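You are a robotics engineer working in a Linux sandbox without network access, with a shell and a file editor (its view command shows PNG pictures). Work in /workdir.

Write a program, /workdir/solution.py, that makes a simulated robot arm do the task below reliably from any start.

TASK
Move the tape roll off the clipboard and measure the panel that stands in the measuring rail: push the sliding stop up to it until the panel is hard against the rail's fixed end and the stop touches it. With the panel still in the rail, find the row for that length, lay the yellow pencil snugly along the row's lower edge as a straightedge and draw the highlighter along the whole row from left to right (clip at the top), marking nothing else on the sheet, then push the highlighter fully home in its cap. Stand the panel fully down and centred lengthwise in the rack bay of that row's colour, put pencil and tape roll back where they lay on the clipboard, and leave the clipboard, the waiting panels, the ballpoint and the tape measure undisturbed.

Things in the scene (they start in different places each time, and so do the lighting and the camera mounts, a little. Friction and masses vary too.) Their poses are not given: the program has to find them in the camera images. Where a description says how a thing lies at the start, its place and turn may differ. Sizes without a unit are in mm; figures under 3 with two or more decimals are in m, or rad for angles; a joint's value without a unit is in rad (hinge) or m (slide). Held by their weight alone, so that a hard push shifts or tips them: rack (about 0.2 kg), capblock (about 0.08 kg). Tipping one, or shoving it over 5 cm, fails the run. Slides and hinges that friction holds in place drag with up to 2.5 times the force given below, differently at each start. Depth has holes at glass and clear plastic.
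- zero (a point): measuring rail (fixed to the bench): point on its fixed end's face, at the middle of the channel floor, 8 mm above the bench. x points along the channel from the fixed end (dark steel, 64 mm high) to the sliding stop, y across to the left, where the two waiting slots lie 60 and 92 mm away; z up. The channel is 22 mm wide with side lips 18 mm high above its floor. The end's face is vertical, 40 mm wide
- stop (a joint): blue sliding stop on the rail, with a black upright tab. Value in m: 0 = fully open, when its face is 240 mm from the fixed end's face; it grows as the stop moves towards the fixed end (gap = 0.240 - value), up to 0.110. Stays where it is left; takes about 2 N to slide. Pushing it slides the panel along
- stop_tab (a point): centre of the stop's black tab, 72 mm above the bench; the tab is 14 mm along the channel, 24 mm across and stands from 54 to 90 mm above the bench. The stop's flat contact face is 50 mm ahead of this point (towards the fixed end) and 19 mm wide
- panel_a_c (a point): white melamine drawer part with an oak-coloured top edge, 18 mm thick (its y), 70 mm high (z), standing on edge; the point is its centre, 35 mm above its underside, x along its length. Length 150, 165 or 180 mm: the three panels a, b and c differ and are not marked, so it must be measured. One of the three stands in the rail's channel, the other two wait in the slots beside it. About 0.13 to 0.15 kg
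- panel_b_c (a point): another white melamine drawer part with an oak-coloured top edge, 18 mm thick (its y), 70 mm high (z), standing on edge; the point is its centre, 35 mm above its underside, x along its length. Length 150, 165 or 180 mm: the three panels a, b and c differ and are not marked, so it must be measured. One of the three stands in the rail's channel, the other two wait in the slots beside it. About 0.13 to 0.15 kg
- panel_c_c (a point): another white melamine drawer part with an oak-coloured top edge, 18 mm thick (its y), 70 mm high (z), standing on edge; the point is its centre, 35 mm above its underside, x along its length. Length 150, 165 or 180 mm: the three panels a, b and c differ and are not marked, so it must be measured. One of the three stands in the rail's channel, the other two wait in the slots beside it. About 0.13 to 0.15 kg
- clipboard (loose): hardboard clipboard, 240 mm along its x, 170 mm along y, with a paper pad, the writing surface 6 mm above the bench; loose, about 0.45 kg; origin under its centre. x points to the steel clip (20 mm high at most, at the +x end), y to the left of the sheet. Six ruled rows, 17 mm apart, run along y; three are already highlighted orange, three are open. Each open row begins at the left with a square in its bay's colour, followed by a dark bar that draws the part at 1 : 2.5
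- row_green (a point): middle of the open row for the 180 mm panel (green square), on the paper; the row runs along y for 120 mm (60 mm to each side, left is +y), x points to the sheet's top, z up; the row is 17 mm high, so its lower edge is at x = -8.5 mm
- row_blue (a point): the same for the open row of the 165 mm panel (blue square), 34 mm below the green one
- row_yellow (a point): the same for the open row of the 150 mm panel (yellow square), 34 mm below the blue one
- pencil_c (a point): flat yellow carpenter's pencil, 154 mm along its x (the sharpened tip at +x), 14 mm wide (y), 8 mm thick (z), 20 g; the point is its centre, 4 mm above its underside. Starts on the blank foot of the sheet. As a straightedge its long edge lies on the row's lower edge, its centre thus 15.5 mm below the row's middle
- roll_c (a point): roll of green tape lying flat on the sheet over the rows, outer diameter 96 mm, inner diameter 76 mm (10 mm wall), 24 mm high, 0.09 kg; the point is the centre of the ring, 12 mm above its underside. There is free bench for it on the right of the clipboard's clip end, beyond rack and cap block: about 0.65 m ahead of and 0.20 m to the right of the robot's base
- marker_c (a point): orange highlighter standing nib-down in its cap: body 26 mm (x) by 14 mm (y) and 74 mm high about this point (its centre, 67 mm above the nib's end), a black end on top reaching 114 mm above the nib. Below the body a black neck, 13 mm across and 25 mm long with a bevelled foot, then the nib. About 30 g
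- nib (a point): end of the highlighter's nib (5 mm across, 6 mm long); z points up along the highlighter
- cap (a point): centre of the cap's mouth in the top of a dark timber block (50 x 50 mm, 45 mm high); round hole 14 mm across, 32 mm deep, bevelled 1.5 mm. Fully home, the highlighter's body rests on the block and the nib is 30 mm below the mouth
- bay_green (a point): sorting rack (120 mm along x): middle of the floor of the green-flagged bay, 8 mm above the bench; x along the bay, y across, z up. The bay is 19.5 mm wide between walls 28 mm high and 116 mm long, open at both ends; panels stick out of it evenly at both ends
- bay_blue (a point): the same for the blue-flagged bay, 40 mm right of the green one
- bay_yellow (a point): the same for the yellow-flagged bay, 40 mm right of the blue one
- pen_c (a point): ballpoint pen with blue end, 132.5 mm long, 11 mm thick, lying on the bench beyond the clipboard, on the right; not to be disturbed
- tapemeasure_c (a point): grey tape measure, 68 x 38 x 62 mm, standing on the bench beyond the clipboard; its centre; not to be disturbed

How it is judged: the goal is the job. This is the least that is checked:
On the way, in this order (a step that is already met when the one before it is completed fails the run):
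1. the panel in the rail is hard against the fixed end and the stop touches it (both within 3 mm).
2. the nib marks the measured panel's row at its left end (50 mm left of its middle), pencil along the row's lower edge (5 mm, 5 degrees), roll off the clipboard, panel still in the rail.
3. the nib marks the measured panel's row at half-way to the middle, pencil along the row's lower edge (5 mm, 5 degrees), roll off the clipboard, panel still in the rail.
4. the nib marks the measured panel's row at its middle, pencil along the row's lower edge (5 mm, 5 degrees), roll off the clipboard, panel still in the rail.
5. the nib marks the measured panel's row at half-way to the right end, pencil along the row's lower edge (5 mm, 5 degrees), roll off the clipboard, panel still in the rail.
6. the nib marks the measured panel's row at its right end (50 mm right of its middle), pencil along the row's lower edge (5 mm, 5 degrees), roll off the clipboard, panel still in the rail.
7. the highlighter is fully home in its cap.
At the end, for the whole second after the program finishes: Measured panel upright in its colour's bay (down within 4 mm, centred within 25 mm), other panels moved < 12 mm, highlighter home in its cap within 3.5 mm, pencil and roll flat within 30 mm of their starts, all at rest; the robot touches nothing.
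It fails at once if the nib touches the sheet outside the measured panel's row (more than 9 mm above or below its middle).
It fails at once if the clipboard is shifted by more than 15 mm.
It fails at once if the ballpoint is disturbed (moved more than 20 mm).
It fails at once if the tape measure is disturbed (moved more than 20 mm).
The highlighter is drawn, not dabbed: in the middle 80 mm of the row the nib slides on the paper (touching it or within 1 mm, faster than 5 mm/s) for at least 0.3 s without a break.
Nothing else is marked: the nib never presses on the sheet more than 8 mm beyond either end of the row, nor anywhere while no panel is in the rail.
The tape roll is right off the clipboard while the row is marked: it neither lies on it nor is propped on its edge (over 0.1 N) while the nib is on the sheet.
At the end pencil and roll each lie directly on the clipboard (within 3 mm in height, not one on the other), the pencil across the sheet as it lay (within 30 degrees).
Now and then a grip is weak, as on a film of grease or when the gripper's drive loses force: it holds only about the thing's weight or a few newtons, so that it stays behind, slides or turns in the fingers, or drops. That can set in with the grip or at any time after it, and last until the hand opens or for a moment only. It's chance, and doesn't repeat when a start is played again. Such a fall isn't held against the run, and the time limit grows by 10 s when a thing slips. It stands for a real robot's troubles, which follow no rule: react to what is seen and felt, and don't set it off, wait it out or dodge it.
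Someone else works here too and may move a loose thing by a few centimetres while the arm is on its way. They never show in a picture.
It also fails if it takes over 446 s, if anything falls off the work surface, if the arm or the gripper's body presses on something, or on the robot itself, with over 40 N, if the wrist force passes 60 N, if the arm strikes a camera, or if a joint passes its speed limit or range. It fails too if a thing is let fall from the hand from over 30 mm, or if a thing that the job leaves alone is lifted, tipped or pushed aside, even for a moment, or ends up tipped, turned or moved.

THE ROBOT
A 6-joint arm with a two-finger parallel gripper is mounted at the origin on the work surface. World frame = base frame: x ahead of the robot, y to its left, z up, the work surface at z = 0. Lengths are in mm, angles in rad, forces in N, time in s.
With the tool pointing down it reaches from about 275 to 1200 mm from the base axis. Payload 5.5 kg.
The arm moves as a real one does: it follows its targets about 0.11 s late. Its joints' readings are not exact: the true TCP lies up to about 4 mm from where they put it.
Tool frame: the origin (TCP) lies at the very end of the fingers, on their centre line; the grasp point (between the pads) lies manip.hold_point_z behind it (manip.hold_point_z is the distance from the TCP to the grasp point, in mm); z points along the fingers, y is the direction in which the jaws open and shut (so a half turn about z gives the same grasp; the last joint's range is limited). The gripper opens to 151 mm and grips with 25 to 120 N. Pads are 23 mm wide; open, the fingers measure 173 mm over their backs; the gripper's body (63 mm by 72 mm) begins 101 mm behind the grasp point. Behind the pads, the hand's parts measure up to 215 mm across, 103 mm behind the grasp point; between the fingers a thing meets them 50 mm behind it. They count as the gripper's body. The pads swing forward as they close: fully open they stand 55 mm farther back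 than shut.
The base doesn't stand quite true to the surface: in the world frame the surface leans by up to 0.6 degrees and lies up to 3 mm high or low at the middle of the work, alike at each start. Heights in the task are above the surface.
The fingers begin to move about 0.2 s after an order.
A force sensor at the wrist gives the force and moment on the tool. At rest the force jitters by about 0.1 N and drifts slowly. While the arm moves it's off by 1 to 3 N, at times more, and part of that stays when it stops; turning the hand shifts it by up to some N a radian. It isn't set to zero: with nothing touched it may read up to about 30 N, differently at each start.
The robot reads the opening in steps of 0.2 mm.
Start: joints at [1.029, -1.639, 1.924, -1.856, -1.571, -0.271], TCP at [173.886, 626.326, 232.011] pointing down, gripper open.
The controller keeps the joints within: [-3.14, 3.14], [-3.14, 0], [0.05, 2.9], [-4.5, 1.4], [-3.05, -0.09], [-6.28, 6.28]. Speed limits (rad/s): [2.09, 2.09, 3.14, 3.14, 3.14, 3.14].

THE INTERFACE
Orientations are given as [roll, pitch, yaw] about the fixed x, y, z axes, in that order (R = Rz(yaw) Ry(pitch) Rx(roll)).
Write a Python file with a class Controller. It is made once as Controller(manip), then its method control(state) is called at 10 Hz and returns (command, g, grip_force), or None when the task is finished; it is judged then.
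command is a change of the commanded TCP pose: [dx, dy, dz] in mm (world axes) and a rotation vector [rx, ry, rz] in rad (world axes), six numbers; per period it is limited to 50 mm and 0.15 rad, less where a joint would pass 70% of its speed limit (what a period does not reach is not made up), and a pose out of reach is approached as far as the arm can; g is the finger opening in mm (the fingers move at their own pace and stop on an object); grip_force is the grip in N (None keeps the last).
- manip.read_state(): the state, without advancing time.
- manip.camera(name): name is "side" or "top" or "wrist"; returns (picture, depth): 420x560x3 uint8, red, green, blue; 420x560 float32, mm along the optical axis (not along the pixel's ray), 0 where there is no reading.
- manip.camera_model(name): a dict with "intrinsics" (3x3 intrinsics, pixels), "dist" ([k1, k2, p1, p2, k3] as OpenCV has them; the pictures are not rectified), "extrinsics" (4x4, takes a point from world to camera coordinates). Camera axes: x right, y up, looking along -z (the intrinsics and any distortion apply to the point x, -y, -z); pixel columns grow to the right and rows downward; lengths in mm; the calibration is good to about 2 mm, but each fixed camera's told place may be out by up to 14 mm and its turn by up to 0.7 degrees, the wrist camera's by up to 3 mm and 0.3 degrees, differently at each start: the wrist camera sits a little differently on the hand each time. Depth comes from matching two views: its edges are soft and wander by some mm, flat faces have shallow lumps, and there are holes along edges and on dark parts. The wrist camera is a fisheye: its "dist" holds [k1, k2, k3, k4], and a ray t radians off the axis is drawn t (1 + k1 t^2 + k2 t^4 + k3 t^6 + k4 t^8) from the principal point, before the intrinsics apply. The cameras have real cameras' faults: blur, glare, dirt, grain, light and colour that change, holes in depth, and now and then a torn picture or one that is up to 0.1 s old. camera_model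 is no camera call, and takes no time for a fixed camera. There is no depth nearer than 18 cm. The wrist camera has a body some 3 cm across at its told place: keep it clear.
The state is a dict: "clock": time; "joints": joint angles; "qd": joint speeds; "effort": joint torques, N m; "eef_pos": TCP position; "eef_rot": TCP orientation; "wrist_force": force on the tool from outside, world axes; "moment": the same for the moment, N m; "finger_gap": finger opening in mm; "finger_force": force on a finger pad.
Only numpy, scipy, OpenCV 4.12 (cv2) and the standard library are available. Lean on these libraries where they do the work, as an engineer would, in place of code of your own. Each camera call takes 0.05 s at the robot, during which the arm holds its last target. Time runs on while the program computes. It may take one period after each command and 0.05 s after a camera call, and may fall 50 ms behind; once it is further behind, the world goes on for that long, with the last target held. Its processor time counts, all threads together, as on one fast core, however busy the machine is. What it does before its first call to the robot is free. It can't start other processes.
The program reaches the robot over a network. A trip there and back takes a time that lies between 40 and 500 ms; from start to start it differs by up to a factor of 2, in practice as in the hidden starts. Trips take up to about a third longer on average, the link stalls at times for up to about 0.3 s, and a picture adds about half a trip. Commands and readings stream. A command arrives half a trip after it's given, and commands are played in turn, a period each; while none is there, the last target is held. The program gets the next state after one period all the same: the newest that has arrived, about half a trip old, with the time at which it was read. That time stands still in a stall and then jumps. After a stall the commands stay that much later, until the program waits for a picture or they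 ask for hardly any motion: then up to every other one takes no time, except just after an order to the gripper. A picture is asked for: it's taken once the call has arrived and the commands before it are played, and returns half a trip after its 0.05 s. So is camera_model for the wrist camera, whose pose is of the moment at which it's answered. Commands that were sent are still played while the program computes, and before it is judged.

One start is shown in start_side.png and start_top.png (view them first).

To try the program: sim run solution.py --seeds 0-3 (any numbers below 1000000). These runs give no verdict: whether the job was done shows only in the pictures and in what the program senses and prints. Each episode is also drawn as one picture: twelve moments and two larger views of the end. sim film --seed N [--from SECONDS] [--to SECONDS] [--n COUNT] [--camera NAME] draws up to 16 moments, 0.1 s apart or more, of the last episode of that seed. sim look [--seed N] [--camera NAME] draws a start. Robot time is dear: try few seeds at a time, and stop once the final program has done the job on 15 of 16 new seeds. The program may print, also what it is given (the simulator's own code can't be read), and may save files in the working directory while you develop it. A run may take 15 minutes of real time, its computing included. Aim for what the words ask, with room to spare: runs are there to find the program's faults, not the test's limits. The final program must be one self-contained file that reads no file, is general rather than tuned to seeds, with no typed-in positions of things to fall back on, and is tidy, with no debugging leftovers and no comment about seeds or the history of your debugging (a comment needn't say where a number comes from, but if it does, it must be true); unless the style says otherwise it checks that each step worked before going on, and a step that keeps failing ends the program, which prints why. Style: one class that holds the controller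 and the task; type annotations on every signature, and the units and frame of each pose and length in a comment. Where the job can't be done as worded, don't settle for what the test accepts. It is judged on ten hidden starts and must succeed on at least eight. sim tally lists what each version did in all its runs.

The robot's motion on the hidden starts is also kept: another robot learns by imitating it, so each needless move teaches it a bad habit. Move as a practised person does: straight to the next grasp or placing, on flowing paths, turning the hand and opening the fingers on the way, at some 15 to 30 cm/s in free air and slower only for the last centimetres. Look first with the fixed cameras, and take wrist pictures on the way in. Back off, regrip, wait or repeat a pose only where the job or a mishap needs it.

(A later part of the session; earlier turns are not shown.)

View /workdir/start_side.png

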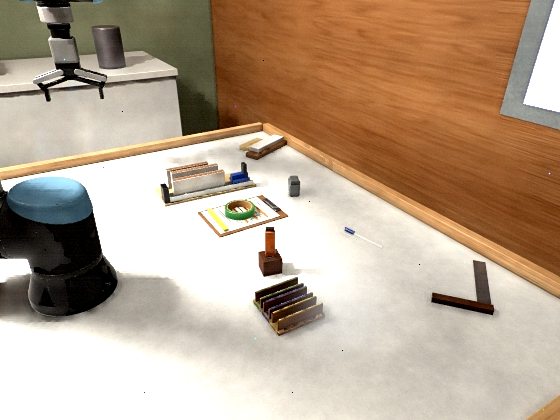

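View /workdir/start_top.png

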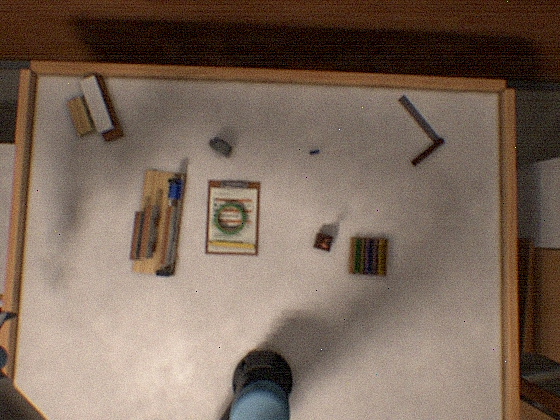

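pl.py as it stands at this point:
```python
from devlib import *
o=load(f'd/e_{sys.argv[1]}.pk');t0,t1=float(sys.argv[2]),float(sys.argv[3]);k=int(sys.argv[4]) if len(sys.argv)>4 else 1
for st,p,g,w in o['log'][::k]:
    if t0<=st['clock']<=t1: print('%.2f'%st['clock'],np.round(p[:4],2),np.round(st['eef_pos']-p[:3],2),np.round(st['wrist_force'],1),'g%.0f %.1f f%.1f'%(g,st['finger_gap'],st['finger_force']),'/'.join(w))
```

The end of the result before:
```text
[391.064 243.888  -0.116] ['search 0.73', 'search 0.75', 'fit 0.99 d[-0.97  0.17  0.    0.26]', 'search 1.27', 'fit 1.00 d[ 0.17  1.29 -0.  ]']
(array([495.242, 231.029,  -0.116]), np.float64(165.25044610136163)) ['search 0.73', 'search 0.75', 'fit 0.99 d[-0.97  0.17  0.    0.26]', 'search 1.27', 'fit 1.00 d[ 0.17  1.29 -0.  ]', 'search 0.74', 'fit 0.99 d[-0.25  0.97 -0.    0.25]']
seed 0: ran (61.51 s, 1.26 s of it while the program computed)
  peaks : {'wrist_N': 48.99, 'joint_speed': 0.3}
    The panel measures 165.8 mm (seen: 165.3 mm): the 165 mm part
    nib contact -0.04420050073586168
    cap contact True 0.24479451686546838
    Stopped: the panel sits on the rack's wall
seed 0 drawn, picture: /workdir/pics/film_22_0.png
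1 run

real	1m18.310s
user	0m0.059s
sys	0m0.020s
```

```bash
cd /workdir; python3 pl.py 0 9 62 2 | cut -c1-150
```

View /workdir/pics/film_22_0.png

```text
9.06 [626.91 216.44  75.72   1.45] [-3.82  0.51 -1.25] [ 20.2   3.8 -16.5] g120 -0.0 f9.2 _move_roll/_travel/_move
9.26 [633.71 212.5   94.51   1.46] [-10.32   4.32 -20.1 ] [11.5  3.4 -9.3] g120 -0.0 f5.0 _move_roll/_travel/_move
9.46 [637.   183.34 105.99   1.46] [-12.16  33.35 -31.6 ] [  4.2   4.2 -10. ] g120 2.6 f2.0 _move_roll/_travel/_move
9.66 [639.8  135.36  96.99   1.46] [-4.28 78.95 -9.3 ] [ 46.6   1.5 -29. ] g120 29.2 f21.7 _move_roll/_travel/_move
9.86 [642.6   86.47  86.87   1.47] [ -6.45 111.    16.41] [ 1.1  5.3 -6.3] g120 66.2 f0.0 _move_roll/_travel/_move
10.06 [645.41  37.58  76.76   1.47] [ -6.35 117.84  24.31] [ 2.1  5.9 -6.7] g120 98.2 f0.0 _move_roll/_travel/_move
10.26 [648.21 -11.3   66.64   1.47] [ -6.53 118.08  24.44] [ 0.5  4.9 -8. ] g120 120.0 f0.0 _move_roll/_travel/_move
10.46 [651.01 -60.19  56.53   1.48] [ -6.48 118.1   24.47] [ 2.   4.8 -8. ] g120 120.0 f0.0 _move_roll/_travel/_move
10.66 [ 653.42 -102.31   47.82    1.48] [ -6.13 111.36  23.05] [ 2.7  3.5 -6.7] g120 120.0 f0.0 _move_roll/_travel/_move
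10.86 [ 654.2  -115.92   45.      1.48] [-4.11 76.05 15.76] [ 1.2  3.8 -7.5] g120 120.0 f0.0 _move_roll/_travel/_move
11.06 [ 654.2  -115.92   45.      1.48] [-1.52 29.85  6.18] [ 2.3  4.3 -7.1] g120 120.0 f0.0 _move_roll/_look/_hold
11.26 [ 653.7  -114.6    42.94    1.48] [0.26 2.57 2.83] [ 1.3  3.2 -7.2] g120 120.0 f0.0 _move_roll/_move
11.92 [ 650.09 -105.08   27.31    1.48] [  4.12 -10.8   17.73] [ 1.7  4.6 -7.3] g120 120.0 f0.0 _move_roll/_move
12.12 [647.7  -98.78  10.24   1.48] [  6.4  -16.59  34.02] [ 1.9  4.4 -6.9] g120 120.0 f0.0 _move_roll/_move
12.32 [647.6  -98.52  -0.54   1.48] [  4.26 -10.52  34.59] [ 2.   4.5 -7. ] g120 120.0 f0.0 _move_roll/_move
12.52 [647.6  -98.52  -4.11   1.48] [ 0.74 -1.94 20.16] [ 1.5  5.4 -7.8] g120 120.0 f0.0 _move_roll/_move
12.72 [647.6  -98.52  -4.11   1.48] [-0.08  0.02  7.23] [ 1.5  4.4 -7.7] g86 120.0 f0.0 _move_roll/_close
12.92 [647.6  -98.52  -4.11   1.48] [-0.1   0.06  0.99] [ 1.6  4.2 -7.5] g86 120.0 f0.0 _move_roll/_close
13.12 [647.6  -98.52  -4.11   1.48] [-0.05  0.04  0.01] [ 1.9  4.3 -7.1] g86 120.0 f0.0 _move_roll/_close
13.32 [647.6  -98.52  -4.11   1.48] [0.02 0.04 0.04] [ 2.   4.1 -7.5] g86 101.8 f0.0 _move_roll/_close
13.52 [ 647.63 -100.6     1.73    1.48] [ 0.13  2.01 -5.58] [ 0.   5.2 -0.9] g86 96.1 f28.7 _move_roll/_travel/_move
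13.72 [ 647.98 -125.55   10.11    1.48] [ -0.19  26.96 -13.91] [-0.2  5.1 -1.1] g86 96.1 f28.7 _move_roll/_travel/_move
13.92 [ 648.65 -173.45   10.95    1.48] [ -1.29  74.34 -12.42] [ 1.1  4.4 -8.7] g86 96.1 f31.3 _move_roll/_travel/_move
14.12 [ 649.35 -223.45   10.96    1.48] [ -1.59 110.48  -3.94] [ 1.9  5.5 -7.6] g86 96.1 f31.3 _move_roll/_travel/_move
14.32 [ 649.88 -261.31    9.02    1.48] [ -1.25 108.29   1.8 ] [ 1.4  5.1 -7.5] g86 96.1 f31.3 _move_roll/_travel/_move
14.52 [ 650.   -270.      2.41    1.48] [-0.73 67.44  8.56] [ 2.   5.4 -7.6] g86 96.1 f31.3 _move_roll/_travel/_move
14.72 [ 650.   -270.     -5.17    1.48] [-0.12 22.65 15.31] [ 1.7  3.1 -7.9] g86 96.1 f31.3 _move_roll/_travel/_move
14.92 [ 650.   -270.     -8.8     1.48] [ 0.04  2.17 14.21] [ 1.7  3.3 -8.4] g86 96.1 f31.3 _move_roll/_travel/_move
15.12 [ 650.   -270.     -9.04    1.48] [-0.09  0.13  6.79] [ 1.6  4.6 -8. ] g86 96.1 f31.3 _move_roll/_release/_hold
15.32 [ 650.   -270.     -9.04    1.48] [-0.14  0.12  1.3 ] [ 1.6  4.2 -8.3] g120 96.1 f31.3 _move_roll/_release
15.52 [ 650.   -270.     -9.04    1.48] [-0.12  0.12 -0.04] [ 1.4  4.2 -8.2] g120 96.1 f31.3 _move_roll/_release
15.72 [ 650.   -270.     -9.04    1.48] [-0.09  0.11 -0.07] [ 1.6  4.5 -7.2] g120 98.5 f0.0 _move_roll/_release
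15.92 [ 650.   -270.     -0.32    1.48] [ 0.01  0.03 -8.71] [ 1.5  4.3 -7.3] g32 120.0 f0.0 _move_pencil/_travel/_move
16.12 [ 647.53 -265.79   28.68    1.48] [  2.47  -4.16 -37.69] [ 1.6  4.5 -7.4] g32 120.0 f0.0 _move_pencil/_travel/_move
16.32 [ 630.34 -236.49   45.52    1.48] [ 19.46 -33.35 -50.81] [ 1.7  4.5 -8.2] g32 117.3 f0.0 _move_pencil/_travel/_move
16.52 [ 605.09 -193.46   48.96    1.48] [ 43.96 -74.97 -32.89] [ 1.7  4.7 -7.5] g32 85.8 f0.0 _move_pencil/_travel/_move
16.72 [ 579.85 -150.44   52.4     1.48] [  58.99 -100.09  -12.02] [ 2.2  4.5 -6.7] g32 53.8 f0.0 _move_pencil/_travel/_move
16.92 [ 562.94 -121.62   54.7     1.48] [ 52.86 -89.56  -6.98] [ 1.9  4.3 -7.9] g32 32.0 f0.0 _move_pencil/_travel/_move
17.12 [ 560.75 -117.9    55.      1.48] [ 29.72 -50.18  -3.86] [ 1.9  5.  -6.1] g32 32.0 f0.0 _move_pencil/_travel/_move
17.32 [ 560.75 -117.9    55.      1.48] [  8.19 -13.71  -1.02] [ 1.   5.2 -7.3] g32 32.0 f0.0 _move_pencil/_look/_hold
17.52 [ 560.16 -116.51   53.01    1.48] [ 1.03 -2.05  1.99] [ 1.4  5.1 -7.7] g32 32.0 f0.0 _move_pencil/_move
18.30 [ 555.79 -106.32   37.93    1.49] [  4.98 -11.56  17.12] [ 1.8  4.2 -7.6] g32 32.0 f0.0 _move_pencil/_move
18.50 [552.58 -98.83  22.77   1.49] [  8.04 -18.56  31.55] [ 1.5  3.9 -7.1] g32 32.0 f0.0 _move_pencil/_move
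18.70 [552.37 -98.35  14.4    1.49] [  5.4  -12.22  29.9 ] [ 2.2  3.9 -7.2] g32 32.0 f0.0 _move_pencil/_move
18.90 [552.37 -98.35   9.47   1.49] [ 1.08 -2.56 18.27] [ 1.8  4.9 -7.7] g32 32.0 f0.0 _move_pencil/_move
19.10 [552.37 -98.35   8.91   1.49] [-0.03 -0.02  8.48] [ 1.7  4.5 -7.1] g32 32.0 f0.0 _move_pencil/_close/_hold
19.30 [552.37 -98.35   8.91   1.49] [-0.06  0.04  2.08] [ 1.2  4.5 -7.4] g4 32.0 f0.0 _move_pencil/_close
19.50 [552.37 -98.35   8.91   1.49] [-0.03  0.04  0.11] [ 1.5  4.5 -7.3] g4 32.0 f0.0 _move_pencil/_close
19.70 [552.37 -98.35   8.91   1.49] [0.02 0.01 0.04] [ 1.8  4.5 -7.6] g4 28.2 f0.0 _move_pencil/_close
19.90 [552.37 -98.35  12.91   1.49] [ 0.26 -0.09 -3.72] [ 0.8  5.  -3.1] g4 11.7 f25.2 _move_pencil/_move
20.10 [557.36 -97.99  21.89   1.49] [ -4.77  -0.43 -12.76] [ 0.9  4.9 -2.9] g4 11.7 f25.2 _move_pencil/_move
20.30 [579.8  -96.37  24.83   1.49] [-27.55  -1.9  -14.14] [ 1.6  4.6 -7.5] g4 11.7 f24.9 _move_pencil/_move
20.50 [609.7  -94.21  24.74   1.48] [-55.32  -3.94  -6.48] [ 1.1  4.3 -7.8] g4 11.7 f24.9 _move_pencil/_move
20.70 [629.58 -92.77  22.34   1.48] [-60.02  -4.36   1.74] [ 1.5  4.4 -7.9] g4 11.7 f24.9 _move_pencil/_move
20.90 [632.05 -92.59  15.91   1.48] [-34.72  -2.57   8.97] [ 1.5  4.3 -8.2] g4 11.7 f24.9 _move_pencil/_move
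21.10 [632.05 -92.59  10.26   1.48] [-9.41 -0.77 13.49] [ 2.6  4.7 -7. ] g4 11.7 f24.9 _move_pencil/_move
21.30 [632.05 -92.59   8.69   1.48] [-0.42 -0.08 10.09] [ 1.7  5.2 -7.5] g4 11.7 f24.9 _move_pencil/_move
21.50 [632.05 -92.59   8.69   1.48] [-0.05  0.05  3.72] [ 1.6  4.6 -7.8] g32 11.7 f24.9 _move_pencil/_release
21.70 [632.05 -92.59   8.69   1.48] [-0.09  0.09  0.39] [ 1.5  4.4 -7.6] g32 11.7 f24.9 _move_pencil/_release
21.90 [632.05 -92.59   8.69   1.48] [-0.    0.06  0.05] [ 1.7  4.7 -7.4] g32 11.7 f24.9 _move_pencil/_release
22.10 [632.05 -92.59  10.69   1.48] [-0.03  0.04 -2.01] [ 1.7  4.7 -6.9] g40 29.9 f0.0 _take_marker/_travel/_move
22.30 [625.75 -94.84  26.33   1.44] [  6.33   2.26 -17.59] [ 1.7  4.8 -7.2] g40 32.0 f0.0 _take_marker/_travel/_move
22.50 [ 597.39 -104.97   48.71    1.26] [ 34.56  12.44 -39.42] [ 1.7  4.6 -7.4] g40 32.0 f0.0 _take_marker/_travel/_move
22.70 [ 559.59 -118.46   70.56    1.02] [ 69.67  24.99 -51.74] [ 2.2  5.  -7.5] g40 39.9 f0.0 _take_marker/_travel/_move
22.90 [ 521.78 -131.96   92.41    0.78] [ 88.59  31.53 -52.79] [ 2.6  5.5 -7.2] g40 39.9 f0.0 _take_marker/_travel/_move
23.10 [ 483.97 -145.45  114.26    0.54] [ 91.33  32.34 -52.47] [ 2.   5.5 -7. ] g40 39.9 f0.0 _take_marker/_travel/_move
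23.30 [ 446.17 -158.95  134.85    0.3 ] [ 91.32  32.34 -51.27] [ 3.6  3.8 -6.3] g40 39.9 f0.0 _take_marker/_travel/_move
23.50 [ 408.36 -172.45  145.64    0.06] [ 91.36  32.28 -40.16] [ 3.8  4.8 -8.2] g40 39.9 f0.0 _take_marker/_travel/_move
23.70 [ 376.9  -183.68  149.05   -0.14] [ 85.02  29.99 -22.14] [ 3.  3. -7.] g40 39.9 f0.0 _take_marker/_travel/_move
23.90 [ 367.5  -187.03  150.     -0.2 ] [56.64 19.76 -7.77] [ 5.5  2.3 -7. ] g40 39.9 f0.0 _take_marker/_travel/_move
24.10 [ 367.5  -187.03  150.     -0.2 ] [21.4   7.4  -2.05] [ 4.4  2.1 -7.1] g40 39.9 f0.0 _take_marker/_look/_hold
24.30 [ 369.7  -187.92  149.22   -0.21] [0.54 1.83 0.57] [ 4.6  0.7 -7.4] g40 39.9 f0.0 _take_marker/_move
25.09 [ 380.69 -192.36  137.81   -0.25] [-13.2    5.38  12.18] [ 4.8  1.1 -7.4] g40 39.9 f0.0 _take_marker/_move
25.29 [ 385.06 -194.12  111.74   -0.27] [-16.71   6.79  37.97] [ 4.7  1.  -6.9] g40 39.9 f0.0 _take_marker/_move
25.49 [ 385.06 -194.12   89.76   -0.27] [-8.44  3.28 53.54] [ 5.5  1.4 -6.4] g40 39.9 f0.0 _take_marker/_move
25.69 [ 385.06 -194.12   77.78   -0.27] [-0.83  0.22 44.12] [ 4.   0.5 -6.5] g40 39.9 f0.0 _take_marker/_move
25.89 [ 385.06 -194.12   73.8    -0.27] [-0.06  0.06 23.37] [ 5.   0.9 -7.6] g40 39.9 f0.0 _take_marker/_move
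26.09 [ 385.06 -194.12   73.8    -0.27] [-0.06  0.12  8.38] [ 4.8  0.2 -7.2] g4 39.9 f0.0 _take_marker/_close
26.29 [ 385.06 -194.12   73.8    -0.27] [-0.09  0.11  1.13] [ 4.8  0.8 -7.8] g4 39.9 f0.0 _take_marker/_close
26.49 [ 385.06 -194.12   73.8    -0.27] [-0.01  0.03  0.04] [ 4.8  0.6 -7.1] g4 39.9 f0.0 _take_marker/_close
26.69 [ 385.06 -194.12   73.8    -0.27] [-0.03  0.05 -0.02] [ 4.8  0.6 -7.3] g4 21.7 f0.0 _take_marker/_close
26.89 [ 385.06 -194.12   77.8    -0.27] [ 0.16 -0.18 -3.75] [ 4.9  0.2 -4.8] g4 12.7 f39.9 _draw_row/_travel/_move
26.92 [ 385.06 -194.12   88.8    -0.27] [  0.14  -0.19 -14.77] [ 4.9  0.1 -4.8] g4 12.7 f39.9 _draw_row/_travel/_move
27.29 [ 386.87 -193.1   104.78   -0.27] [ -1.62  -1.2  -30.73] [ 4.9  0.1 -4.7] g4 12.7 f39.9 _draw_row/_travel/_move
27.49 [ 408.61 -180.74  117.3    -0.25] [-23.64 -13.27 -41.72] [ 4.9  0.8 -7.5] g4 12.7 f39.4 _draw_row/_travel/_move
27.69 [ 450.17 -157.11  116.72   -0.22] [-65.18 -36.93 -32.76] [ 4.9  0.4 -8.3] g4 12.7 f39.4 _draw_row/_travel/_move
27.89 [ 493.31 -132.59  111.15   -0.19] [-107.69  -61.14  -13.4 ] [ 4.9  0.2 -7.9] g4 12.7 f39.4 _draw_row/_travel/_move
28.09 [ 536.38 -108.11  104.33   -0.16] [-138.47  -78.91    8.66] [ 4.7  0.2 -7.4] g4 12.7 f39.4 _draw_row/_travel/_move
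28.29 [579.44 -83.64  97.52  -0.13] [-146.72  -83.98   20.21] [ 3.8  0.7 -7. ] g4 12.7 f39.4 _draw_row/_travel/_move
28.49 [620.31 -60.41  91.05  -0.11] [-144.81  -82.8    22.86] [ 4.5  0.1 -8.1] g4 12.7 f39.4 _draw_row/_travel/_move
28.69 [640.24 -49.08  87.9   -0.09] [-121.76  -69.58   19.48] [ 4.9  0.8 -7.4] g4 12.7 f39.4 _draw_row/_travel/_move
28.89 [641.64 -48.28  87.68  -0.09] [-80.06 -45.86  12.92] [ 4.6  0.6 -7.3] g4 12.7 f39.4 _draw_row/_look/_hold
29.09 [641.64 -48.28  87.68  -0.09] [-37.72 -21.73   6.17] [ 6.   1.  -7.2] g4 12.7 f39.4 _draw_row/_look/_hold
30.00 [643.73 -45.93  85.21  -0.09] [-2.12 -2.34  2.47] [ 4.7  1.2 -7.7] g4 12.7 f39.4 _draw_row/_move
30.15 [649.39 -39.58  78.46  -0.09] [-7.75 -8.65  9.24] [ 4.6  1.  -7.6] g4 12.7 f39.4 _draw_row/_move
30.40 [653.19 -35.32  72.    -0.09] [-10.44 -11.75  14.48] [ 5.1  1.1 -7.4] g4 12.7 f39.4 _draw_row/_move
30.60 [653.61 -34.84  67.25  -0.09] [ -8.99 -10.15  17.03] [ 4.8  0.6 -6.9] g4 12.7 f39.4 _draw_row/_move
30.80 [653.61 -34.84  65.56  -0.09] [-3.89 -4.36 12.37] [ 4.7  1.3 -7.6] g4 12.7 f39.4 _draw_row/_move
31.00 [653.61 -34.84  65.56  -0.09] [-0.58 -0.53  6.02] [ 4.9  1.3 -7.2] g4 12.7 f39.4 _draw_row/_feel
31.20 [653.61 -34.84  65.56  -0.09] [-0.05  0.04  1.61] [ 5.   1.3 -7.5] g4 12.7 f39.4 _draw_row/_feel
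31.40 [653.61 -34.84  65.44  -0.09] [-0.09  0.07  0.12] [ 5.   1.2 -7.5] g4 12.7 f39.4 _draw_row/_feel
31.60 [653.61 -34.84  65.21  -0.09] [-0.04  0.04  0.33] [ 5.1  1.1 -7.5] g4 12.7 f39.4 _draw_row/_feel
31.80 [653.61 -34.84  65.17  -0.09] [-0.01  0.02  0.36] [ 5.   1.  -7.3] g4 12.7 f39.4 _draw_row/_feel
32.00 [653.61 -34.84  64.96  -0.09] [-0.03  0.04  0.35] [ 5.2  1.3 -7.5] g4 12.7 f39.4 _draw_row/_feel
32.20 [653.61 -34.84  64.81  -0.09] [-0.02  0.03  0.35] [ 5.1  1.2 -7.4] g4 12.7 f39.4 _draw_row/_feel
32.40 [653.61 -34.84  64.71  -0.09] [-0.03  0.07  0.35] [ 5.   1.5 -7.5] g4 12.7 f39.4 _draw_row/_feel
32.60 [653.61 -34.84  64.5   -0.09] [-0.02  0.02  0.35] [ 4.9  1.2 -7.3] g4 12.7 f39.4 _draw_row/_feel
32.80 [653.61 -34.84  64.44  -0.09] [0.   0.04 0.35] [ 5.   1.1 -7.5] g4 12.7 f39.4 _draw_row/_feel
33.00 [653.61 -34.84  64.26  -0.09] [-0.01  0.04  0.31] [ 4.9  1.1 -7.1] g4 12.7 f39.4 _draw_row/_feel
33.20 [653.61 -34.84  64.1   -0.09] [-0.02  0.04  0.35] [ 4.9  1.  -7.3] g4 12.7 f39.4 _draw_row/_feel
33.40 [653.61 -34.84  64.    -0.09] [-0.03  0.04  0.35] [ 5.   1.4 -7.3] g4 12.7 f39.4 _draw_row/_feel
33.60 [653.61 -34.84  63.78  -0.09] [-0.03  0.04  0.35] [ 5.1  1.1 -7.4] g4 12.7 f39.4 _draw_row/_feel
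33.80 [653.61 -34.84  63.73  -0.09] [-0.01  0.03  0.35] [ 5.1  1.2 -7.4] g4 12.7 f39.4 _draw_row/_feel
34.00 [653.61 -34.84  63.54  -0.09] [-0.04  0.05  0.31] [ 5.1  1.  -7.1] g4 12.7 f39.4 _draw_row/_feel
34.20 [653.61 -34.84  63.39  -0.09] [-0.    0.07  0.35] [ 5.   1.3 -7.4] g4 12.7 f39.4 _draw_row/_feel
34.40 [653.61 -34.84  63.31  -0.09] [-0.01  0.02  0.35] [ 4.9  1.2 -6.6] g4 12.7 f39.5 _draw_row/_feel
34.60 [653.61 -34.84  63.56  -0.09] [ 0.09 -0.    0.  ] [ 4.4  1.4 -5. ] g4 12.7 f39.8 _draw_row/_feel
34.80 [653.61 -34.84  63.47  -0.09] [ 0.09 -0.01  0.06] [ 4.2  1.6 -4.6] g4 12.7 f39.9 _draw_row/_hold
35.00 [653.61 -34.84  63.47  -0.09] [0.09 0.01 0.07] [ 4.3  1.4 -5.1] g4 12.7 f39.9 _draw_row/_hold
35.20 [653.61 -34.84  63.47  -0.09] [0.06 0.05 0.12] [ 4.4  1.4 -5.5] g4 12.7 f39.8 _draw_row/_hold
35.40 [653.61 -34.84  63.47  -0.09] [0.08 0.   0.11] [ 4.5  1.3 -5.5] g4 12.7 f39.8 _draw_row/_hold
35.60 [653.55 -35.49  63.46  -0.09] [0.14 0.65 0.13] [ 4.4  1.3 -5.3] g4 12.7 f39.8 _draw_row
35.80 [653.25 -38.75  63.44  -0.09] [0.42 3.93 0.13] [ 4.5  1.3 -5.5] g4 12.7 f39.8 _draw_row
36.00 [652.77 -43.98  63.4   -0.09] [0.85 8.94 0.14] [ 4.5  1.9 -5.1] g4 12.7 f39.8 _draw_row
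36.20 [652.28 -49.2   63.37  -0.09] [ 1.2 12.   0.2] [ 4.9  1.7 -5.6] g4 12.7 f39.7 _draw_row
36.40 [651.8  -54.42  63.33  -0.09] [ 1.29 12.68  0.23] [ 5.   2.3 -6.1] g4 12.7 f39.7 _draw_row
36.60 [651.32 -59.64  63.29  -0.09] [ 1.28 12.67  0.24] [ 5.1  2.4 -5.7] g4 12.7 f39.7 _draw_row
36.80 [650.83 -64.87  63.25  -0.09] [ 1.28 12.64  0.21] [ 5.   2.  -5.5] g4 12.7 f39.7 _draw_row
37.00 [650.35 -70.09  63.22  -0.09] [ 1.32 12.68  0.24] [ 5.4  2.  -5.4] g4 12.7 f39.7 _draw_row
37.20 [649.87 -75.31  63.18  -0.09] [ 1.33 12.67  0.24] [ 5.2  1.3 -5.5] g4 12.7 f39.7 _draw_row
37.40 [649.39 -80.53  63.15  -0.09] [ 1.33 12.7   0.24] [ 5.3  2.  -5.4] g4 12.7 f39.8 _draw_row
37.60 [648.9  -85.75  63.11  -0.09] [ 1.34 12.66  0.27] [ 4.8  2.1 -5.9] g4 12.7 f39.8 _draw_row
37.80 [648.42 -90.98  63.08  -0.09] [ 1.34 12.65  0.29] [ 4.8  2.3 -5.3] g4 12.7 f39.8 _draw_row
38.00 [647.94 -96.2   63.04  -0.09] [ 1.34 12.65  0.25] [ 5.2  2.4 -5.3] g4 12.7 f39.8 _draw_row
38.20 [ 647.45 -101.42   63.01   -0.09] [ 1.34 12.67  0.27] [ 5.2  1.9 -4.6] g4 12.7 f39.8 _draw_row
38.40 [ 646.97 -106.64   62.98   -0.09] [ 1.31 12.67  0.25] [ 4.9  1.8 -4.8] g4 12.7 f39.8 _draw_row
38.60 [ 646.49 -111.86   62.94   -0.09] [ 1.35 12.68  0.26] [ 4.7  2.3 -5.5] g4 12.7 f39.8 _draw_row
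38.80 [ 646.01 -117.09   62.91   -0.09] [ 1.35 12.72  0.28] [ 5.4  2.3 -5. ] g4 12.7 f39.8 _draw_row
39.00 [ 645.52 -122.31   62.87   -0.09] [ 1.33 12.64  0.27] [ 4.8  2.3 -4.8] g4 12.7 f39.8 _draw_row
39.20 [ 645.04 -127.53   62.84   -0.09] [ 1.33 12.68  0.27] [ 4.6  2.5 -5.4] g4 12.7 f39.9 _draw_row
39.40 [ 644.56 -132.75   62.81   -0.09] [ 1.34 12.65  0.29] [ 5.1  2.  -4.6] g4 12.7 f39.9 _draw_row
39.60 [ 644.07 -137.98   62.78   -0.09] [ 1.37 12.67  0.3 ] [ 5.   2.6 -4.7] g4 12.7 f39.9 _draw_row
39.80 [ 643.59 -143.2    62.74   -0.09] [ 1.37 12.64  0.29] [ 4.6  2.3 -5.1] g4 12.7 f39.9 _draw_row
40.00 [ 643.11 -148.42   62.71   -0.09] [ 1.35 12.65  0.27] [ 5.2  2.7 -5. ] g4 12.7 f39.9 _draw_row
40.20 [ 642.81 -151.68   62.69   -0.09] [ 1.2 10.7  0.3] [ 5.2  2.5 -4.5] g4 12.7 f39.9 _draw_row
40.40 [ 642.75 -152.34   63.68   -0.09] [ 0.77  6.12 -0.74] [ 5.   2.5 -4.5] g4 12.7 f39.9 _cap_marker/_travel/_move
40.60 [ 642.75 -152.34   71.68   -0.09] [ 0.41  1.89 -8.73] [ 5.1  2.8 -4.7] g4 12.7 f39.9 _cap_marker/_travel/_move
40.80 [ 631.86 -153.74   83.85   -0.1 ] [ 11.     1.56 -20.71] [ 4.9  1.3 -7.4] g4 12.7 f39.4 _cap_marker/_travel/_move
41.00 [ 592.42 -158.82   93.73   -0.12] [ 50.18   6.56 -25.95] [ 4.6  1.2 -8. ] g4 12.7 f39.4 _cap_marker/_travel/_move
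41.20 [ 543.48 -165.13  101.8    -0.16] [ 94.48  12.18 -22.9 ] [ 5.3  1.4 -7.3] g4 12.7 f39.4 _cap_marker/_travel/_move
41.40 [ 494.54 -171.44  109.88   -0.19] [115.61  14.7  -19.84] [ 5.9  0.9 -7.9] g4 12.7 f39.4 _cap_marker/_travel/_move
41.60 [ 445.51 -177.76  117.23   -0.22] [118.12  14.94 -18.48] [ 5.3  0.8 -7.6] g4 12.7 f39.4 _cap_marker/_travel/_move
41.80 [ 397.   -184.01  122.45   -0.25] [117.71  14.88 -15.58] [ 4.3  0.6 -7. ] g4 12.7 f39.4 _cap_marker/_travel/_move
42.00 [ 367.19 -187.85  125.19   -0.27] [ 98.51  12.34 -10.52] [ 5.8  0.6 -8. ] g4 12.7 f39.4 _cap_marker/_travel/_move
42.20 [ 363.85 -188.28  125.49   -0.27] [52.88  6.45 -4.72] [ 5.8  1.7 -7.3] g4 12.7 f39.4 _cap_marker/_look/_hold
42.40 [ 363.85 -188.28  125.49   -0.27] [13.68  1.57 -1.  ] [ 3.9  0.6 -7.4] g4 12.7 f39.4 _cap_marker/_look/_hold
43.07 [ 367.12 -189.18  123.37   -0.27] [-3.27  0.95  2.13] [ 5.1  0.8 -7.7] g4 12.7 f39.4 _cap_marker/_move
43.27 [ 376.11 -191.65  117.53   -0.27] [-12.28   3.41   7.95] [ 5.   0.8 -7.7] g4 12.7 f39.4 _cap_marker/_move
43.47 [ 383.43 -193.67  111.76   -0.27] [-17.89   4.95  12.66] [ 4.9  0.7 -7.6] g4 12.7 f39.4 _cap_marker/_move
43.67 [ 385.03 -194.11  107.37   -0.27] [-12.72   3.51  12.69] [ 5.   0.3 -7.2] g4 12.7 f39.4 _cap_marker/_move
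43.87 [ 385.03 -194.11  103.37   -0.27] [-4.31  1.19 10.73] [ 4.6  0.1 -7.3] g4 12.7 f39.4 _cap_marker/_move
44.07 [ 385.03 -194.11   99.37   -0.27] [-0.48  0.17  9.74] [ 5.   0.3 -7.6] g4 12.7 f39.4 _cap_marker/_move
44.27 [ 385.03 -194.11   95.26   -0.27] [-0.04  0.05  9.74] [ 4.9  0.7 -7.6] g4 12.7 f39.4 _cap_marker/_move
44.47 [ 385.03 -194.11   90.14   -0.27] [-0.    0.07 10.88] [ 4.9  0.8 -7.6] g4 12.7 f39.4 _cap_marker/_move
44.67 [ 385.03 -194.11   84.19   -0.27] [-0.02  0.06 12.8 ] [ 5.1  0.6 -7.2] g4 12.7 f39.4 _cap_marker/_move
44.87 [ 385.03 -194.11   78.53   -0.27] [-0.02  0.03 13.81] [ 4.8  0.5 -7.6] g4 12.7 f39.4 _cap_marker/_move
45.07 [ 385.03 -194.11   75.89   -0.27] [-0.    0.03 10.79] [ 5.   0.4 -7.2] g4 12.7 f39.4 _cap_marker/_move
45.27 [ 385.03 -194.11   75.73   -0.27] [-0.    0.03  5.08] [ 4.7  0.9 -7.3] g4 12.7 f39.4 _cap_marker/_feel
45.47 [ 385.03 -194.11   75.73   -0.27] [-0.07  0.07  1.01] [ 4.6  0.3 -7.7] g4 12.7 f39.4 _cap_marker/_feel
45.67 [ 385.03 -194.11   75.4    -0.27] [-0.03  0.05  0.37] [ 4.5  0.7 -7.5] g4 12.7 f39.4 _cap_marker/_feel
45.87 [ 385.03 -194.11   75.24   -0.27] [-0.01  0.02  0.5 ] [ 4.9  0.6 -7.5] g4 12.7 f39.4 _cap_marker/_feel
46.07 [ 385.03 -194.11   75.04   -0.27] [-0.01  0.04  0.5 ] [ 4.7  0.7 -7.7] g4 12.7 f39.4 _cap_marker/_feel
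46.27 [ 385.03 -194.11   74.75   -0.27] [-0.03  0.04  0.5 ] [ 4.8  0.4 -7.4] g4 12.7 f39.4 _cap_marker/_feel
46.47 [ 385.03 -194.11   74.61   -0.27] [-0.02  0.05  0.5 ] [ 5.1  0.6 -7.5] g4 12.7 f39.4 _cap_marker/_feel
46.67 [ 385.03 -194.11   74.38   -0.27] [-0.02  0.02  0.5 ] [ 4.7  0.6 -7.2] g4 12.7 f39.4 _cap_marker/_feel
46.87 [ 385.03 -194.11   74.22   -0.27] [-0.01  0.04  0.5 ] [ 4.8  0.6 -7.5] g4 12.7 f39.4 _cap_marker/_feel
47.07 [ 385.03 -194.11   73.96   -0.27] [-0.03  0.04  0.5 ] [ 4.7  0.6 -7.4] g4 12.7 f39.4 _cap_marker/_feel
47.27 [ 385.03 -194.11   73.76   -0.27] [-0.04  0.05  0.5 ] [ 4.8  0.6 -7.3] g4 12.7 f39.4 _cap_marker/_feel
47.47 [ 385.03 -194.11   73.6    -0.27] [-0.01  0.02  0.5 ] [ 4.5  0.9 -6.2] g4 12.7 f39.6 _cap_marker/_feel
47.67 [ 385.03 -194.11   73.53   -0.27] [ 0.11 -0.08  0.5 ] [ 4.1  1.3 -3.4] g4 12.7 f40.1 _cap_marker/_feel
47.87 [ 385.03 -194.11   73.98   -0.27] [ 0.18 -0.19  0.  ] [ 3.6  1.9 -0.6] g4 12.7 f40.5 _cap_marker/_feel
48.07 [ 385.03 -194.11   73.98   -0.27] [ 0.23 -0.27 -0.  ] [3.2 2.5 1. ] g40 12.7 f40.8 _cap_marker/_release
48.27 [ 385.03 -194.11   73.98   -0.27] [ 0.22 -0.22  0.04] [ 4.1  1.2 -3.5] g40 12.7 f40.1 _cap_marker/_release
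48.47 [ 385.03 -194.11   73.98   -0.27] [ 0.08 -0.03  0.1 ] [ 5.1  0.5 -6.6] g40 12.7 f39.6 _cap_marker/_release
48.67 [ 385.03 -194.11   76.48   -0.27] [ 0.    0.02 -2.47] [ 4.8  0.9 -6.9] g36 31.1 f0.0 _take_panel/_travel/_move
48.87 [ 385.03 -194.11   96.48   -0.27] [  0.     0.03 -22.47] [ 5.1  0.6 -7. ] g36 39.9 f0.0 _take_panel/_travel/_move
49.07 [ 385.23 -192.73  125.64   -0.27] [ -0.29  -1.25 -50.9 ] [ 5.3  0.2 -7.1] g36 39.9 f0.0 _take_panel/_travel/_move
49.27 [ 388.45 -170.75  142.12   -0.26] [ -3.58 -23.14 -55.31] [ 4.4  1.3 -8.4] g36 36.1 f0.0 _take_panel/_travel/_move
49.47 [ 395.28 -124.1   141.92   -0.24] [-10.11 -69.63 -28.15] [ 5.2 -0.2 -7.5] g36 36.1 f0.0 _take_panel/_travel/_move
49.67 [402.5  -74.8  137.82  -0.23] [ -15.35 -107.31   -1.05] [ 4.9 -0.6 -6.3] g36 36.1 f0.0 _take_panel/_travel/_move
49.87 [409.71 -25.52 133.42  -0.21] [ -16.87 -118.62    9.27] [ 4.9  0.3 -7.2] g36 36.1 f0.0 _take_panel/_travel/_move
50.07 [416.93  23.76 129.03  -0.19] [ -16.98 -119.07   10.65] [ 5.7  1.  -7.7] g36 36.1 f0.0 _take_panel/_travel/_move
50.27 [424.14  73.04 124.64  -0.17] [ -17.01 -119.05   10.63] [ 5.6  1.  -7.4] g36 36.1 f0.0 _take_panel/_travel/_move
50.47 [431.36 122.32 120.24  -0.16] [ -17.05 -119.08   10.64] [ 4.2  0.9 -7.9] g36 36.1 f0.0 _take_panel/_travel/_move
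50.67 [438.57 171.6  115.85  -0.14] [ -16.99 -119.13   10.73] [ 4.4  3.  -7.1] g36 36.1 f0.0 _take_panel/_travel/_move
50.73 [445.28 217.45 111.76  -0.12] [ -21.36 -148.55   13.31] [ 5.2  1.8 -6.1] g36 36.1 f0.0 _take_panel/_travel/_move
51.07 [448.08 236.57 110.06  -0.12] [-13.56 -93.04   8.31] [ 4.2 -0.3 -7.1] g36 36.1 f0.0 _take_panel/_travel/_move
51.27 [448.18 237.24 110.    -0.12] [ -7.42 -53.29   4.92] [ 5.5  1.5 -6.3] g36 36.1 f0.0 _take_panel/_look/_hold
51.47 [448.18 237.24 110.    -0.12] [ -1.91 -13.84   1.28] [ 5.5  3.1 -7.1] g36 36.1 f0.0 _take_panel/_look/_hold
52.19 [456.89 236.35 105.18  -0.12] [-8.69  0.89  4.84] [ 4.8  0.7 -7.3] g36 36.1 f0.0 _take_panel/_move
52.39 [472.19 234.79  92.74  -0.12] [-24.02   2.46  17.27] [ 5.   0.7 -7.3] g36 36.1 f0.0 _take_panel/_move
52.59 [474.42 234.57  80.53  -0.12] [-21.68   2.29  27.09] [ 4.4  1.  -6.9] g36 36.1 f0.0 _take_panel/_move
52.79 [474.42 234.57  68.53  -0.12] [-7.28  0.8  29.13] [ 5.5  1.6 -7.3] g36 36.1 f0.0 _take_panel/_move
52.99 [474.42 234.57  57.52  -0.12] [-0.32  0.03 27.55] [ 5.   1.1 -6.8] g36 36.1 f0.0 _take_panel/_move
53.19 [474.42 234.57  53.49  -0.12] [ 0.02  0.05 19.91] [ 5.2  1.  -6.7] g36 36.1 f0.0 _take_panel/_move
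53.39 [474.42 234.57  53.49  -0.12] [-0.02  0.01  8.32] [ 4.6  1.4 -7.5] g36 36.1 f0.0 _take_panel/_close/_hold
53.59 [474.42 234.57  53.49  -0.12] [-0.13  0.    1.14] [ 4.7  1.1 -7.9] g8 36.1 f0.0 _take_panel/_close
53.79 [474.42 234.57  53.49  -0.12] [-0.03  0.02  0.03] [ 4.8  1.1 -7.4] g8 36.1 f0.0 _take_panel/_close
53.99 [474.42 234.57  53.49  -0.12] [0.01 0.06 0.06] [ 4.8  0.9 -7.3] g8 33.5 f0.0 _take_panel/_close
54.19 [474.45 234.56  54.49  -0.12] [ 0.08  0.05 -0.85] [ 3.7  0.5 -4.6] g8 17.0 f25.1 _rack_panel/_travel/_move
54.39 [474.73 234.53  62.48  -0.12] [-0.2   0.05 -8.85] [ 3.9  0.6 -4.4] g8 17.0 f25.1 _rack_panel/_travel/_move
54.59 [475.26 234.47  78.96  -0.12] [ -0.85   0.09 -25.15] [ 5.7  1.  -9.3] g8 17.0 f24.8 _rack_panel/_travel/_move
54.79 [475.99 234.38 107.05  -0.12] [ -1.58   0.16 -48.5 ] [ 5.4  1.  -9.4] g8 17.0 f24.8 _rack_panel/_travel/_move
54.99 [474.93 225.42 139.91  -0.11] [ -0.22   9.08 -68.63] [ 3.8  1.2 -9.5] g8 17.0 f24.8 _rack_panel/_travel/_move
55.19 [468.83 187.83 154.69  -0.11] [  6.36  46.61 -60.5 ] [ 3.7  1.7 -9.9] g8 17.0 f24.8 _rack_panel/_travel/_move
55.39 [460.84 138.7  159.38  -0.1 ] [ 14.85  91.88 -32.72] [ 5.2  1.9 -7.8] g8 17.0 f24.8 _rack_panel/_travel/_move
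55.59 [452.84  89.57 164.08  -0.09] [ 19.13 115.31 -14.03] [ 5.6  1.4 -8.6] g8 17.0 f24.8 _rack_panel/_travel/_move
55.79 [444.85  40.44 168.77  -0.08] [ 19.53 118.41 -11.37] [ 4.3  1.5 -9.6] g8 17.0 f24.8 _rack_panel/_travel/_move
55.99 [436.85  -8.7  173.46  -0.07] [ 19.52 118.48 -11.36] [ 5.1  1.2 -8.1] g8 17.0 f24.8 _rack_panel/_travel/_move
56.19 [428.85 -57.83 178.16  -0.05] [ 19.52 118.55 -11.4 ] [ 4.3  0.9 -9.7] g8 17.0 f24.8 _rack_panel/_travel/_move
56.39 [ 420.86 -106.96  182.85   -0.04] [ 19.54 118.6  -11.43] [ 5.3  1.1 -8.3] g8 17.0 f24.8 _rack_panel/_travel/_move
56.59 [ 412.85 -156.14  186.45   -0.03] [ 19.54 118.71 -10.38] [ 5.9  1.3 -9.7] g8 16.5 f31.2 _rack_panel/_travel/_move
56.79 [ 404.98 -204.55  184.95   -0.02] [ 19.47 118.03  -4.15] [ 5.   0.5 -9.2] g8 16.5 f31.2 _rack_panel/_travel/_move
56.99 [ 398.3  -245.59  164.22   -0.01] [ 18.19 109.93  20.83] [ 3.5  1.7 -7.8] g8 16.5 f31.2 _rack_panel/_travel/_move
57.19 [ 392.51 -281.13  129.91   -0.01] [16.05 96.5  56.38] [ 4.6  1.7 -8.9] g8 16.5 f31.2 _rack_panel/_travel/_move
57.39 [ 388.08 -308.35  102.92   -0.  ] [13.34 79.05 71.44] [ 4.7  0.7 -7.8] g8 16.5 f31.3 _rack_panel/_travel/_move
57.59 [ 387.   -315.     96.33    0.  ] [ 8.18 48.45 47.91] [ 4.8  1.1 -9. ] g8 16.5 f31.3 _rack_panel/_travel/_move
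57.79 [ 387.   -315.     96.33    0.  ] [ 2.74 16.96 16.42] [ 4.4  0.7 -8.6] g8 16.5 f31.3 _rack_panel/_look/_hold
57.99 [ 387.95 -315.02   96.02    0.  ] [-0.88  2.15  1.78] [ 4.8  1.4 -9.2] g8 16.5 f31.3 _rack_panel/_move
58.73 [ 395.55 -315.19   93.53    0.02] [-8.62  0.38  2.67] [ 4.8  1.8 -8.6] g8 16.5 f31.3 _rack_panel/_move
58.93 [ 406.95 -315.44   89.78    0.06] [-19.64   0.6    6.31] [ 4.6  1.8 -8.9] g8 16.5 f31.3 _rack_panel/_move
59.13 [ 414.79 -315.61   85.65    0.08] [-22.58   0.66   8.79] [ 4.8  1.3 -8.2] g8 16.5 f31.3 _rack_panel/_move
59.33 [ 415.99 -315.64   81.84    0.08] [-13.73   0.43   9.36] [ 4.5  1.6 -8.9] g8 16.5 f31.3 _rack_panel/_move
59.53 [ 415.99 -315.64   80.81    0.08] [-4.11  0.23  6.48] [ 4.7  1.4 -8.9] g8 16.5 f31.3 _rack_panel/_move
59.73 [ 415.99 -315.64   80.81    0.08] [-0.36  0.23  2.31] [ 5.1  1.7 -9.1] g8 16.5 f31.3 _rack_panel/_feel
59.93 [ 415.99 -315.64   82.26    0.08] [ 0.32 -0.69 -0.21] [-1.1  6.1 14.6] g8 16.5 f34.1
```

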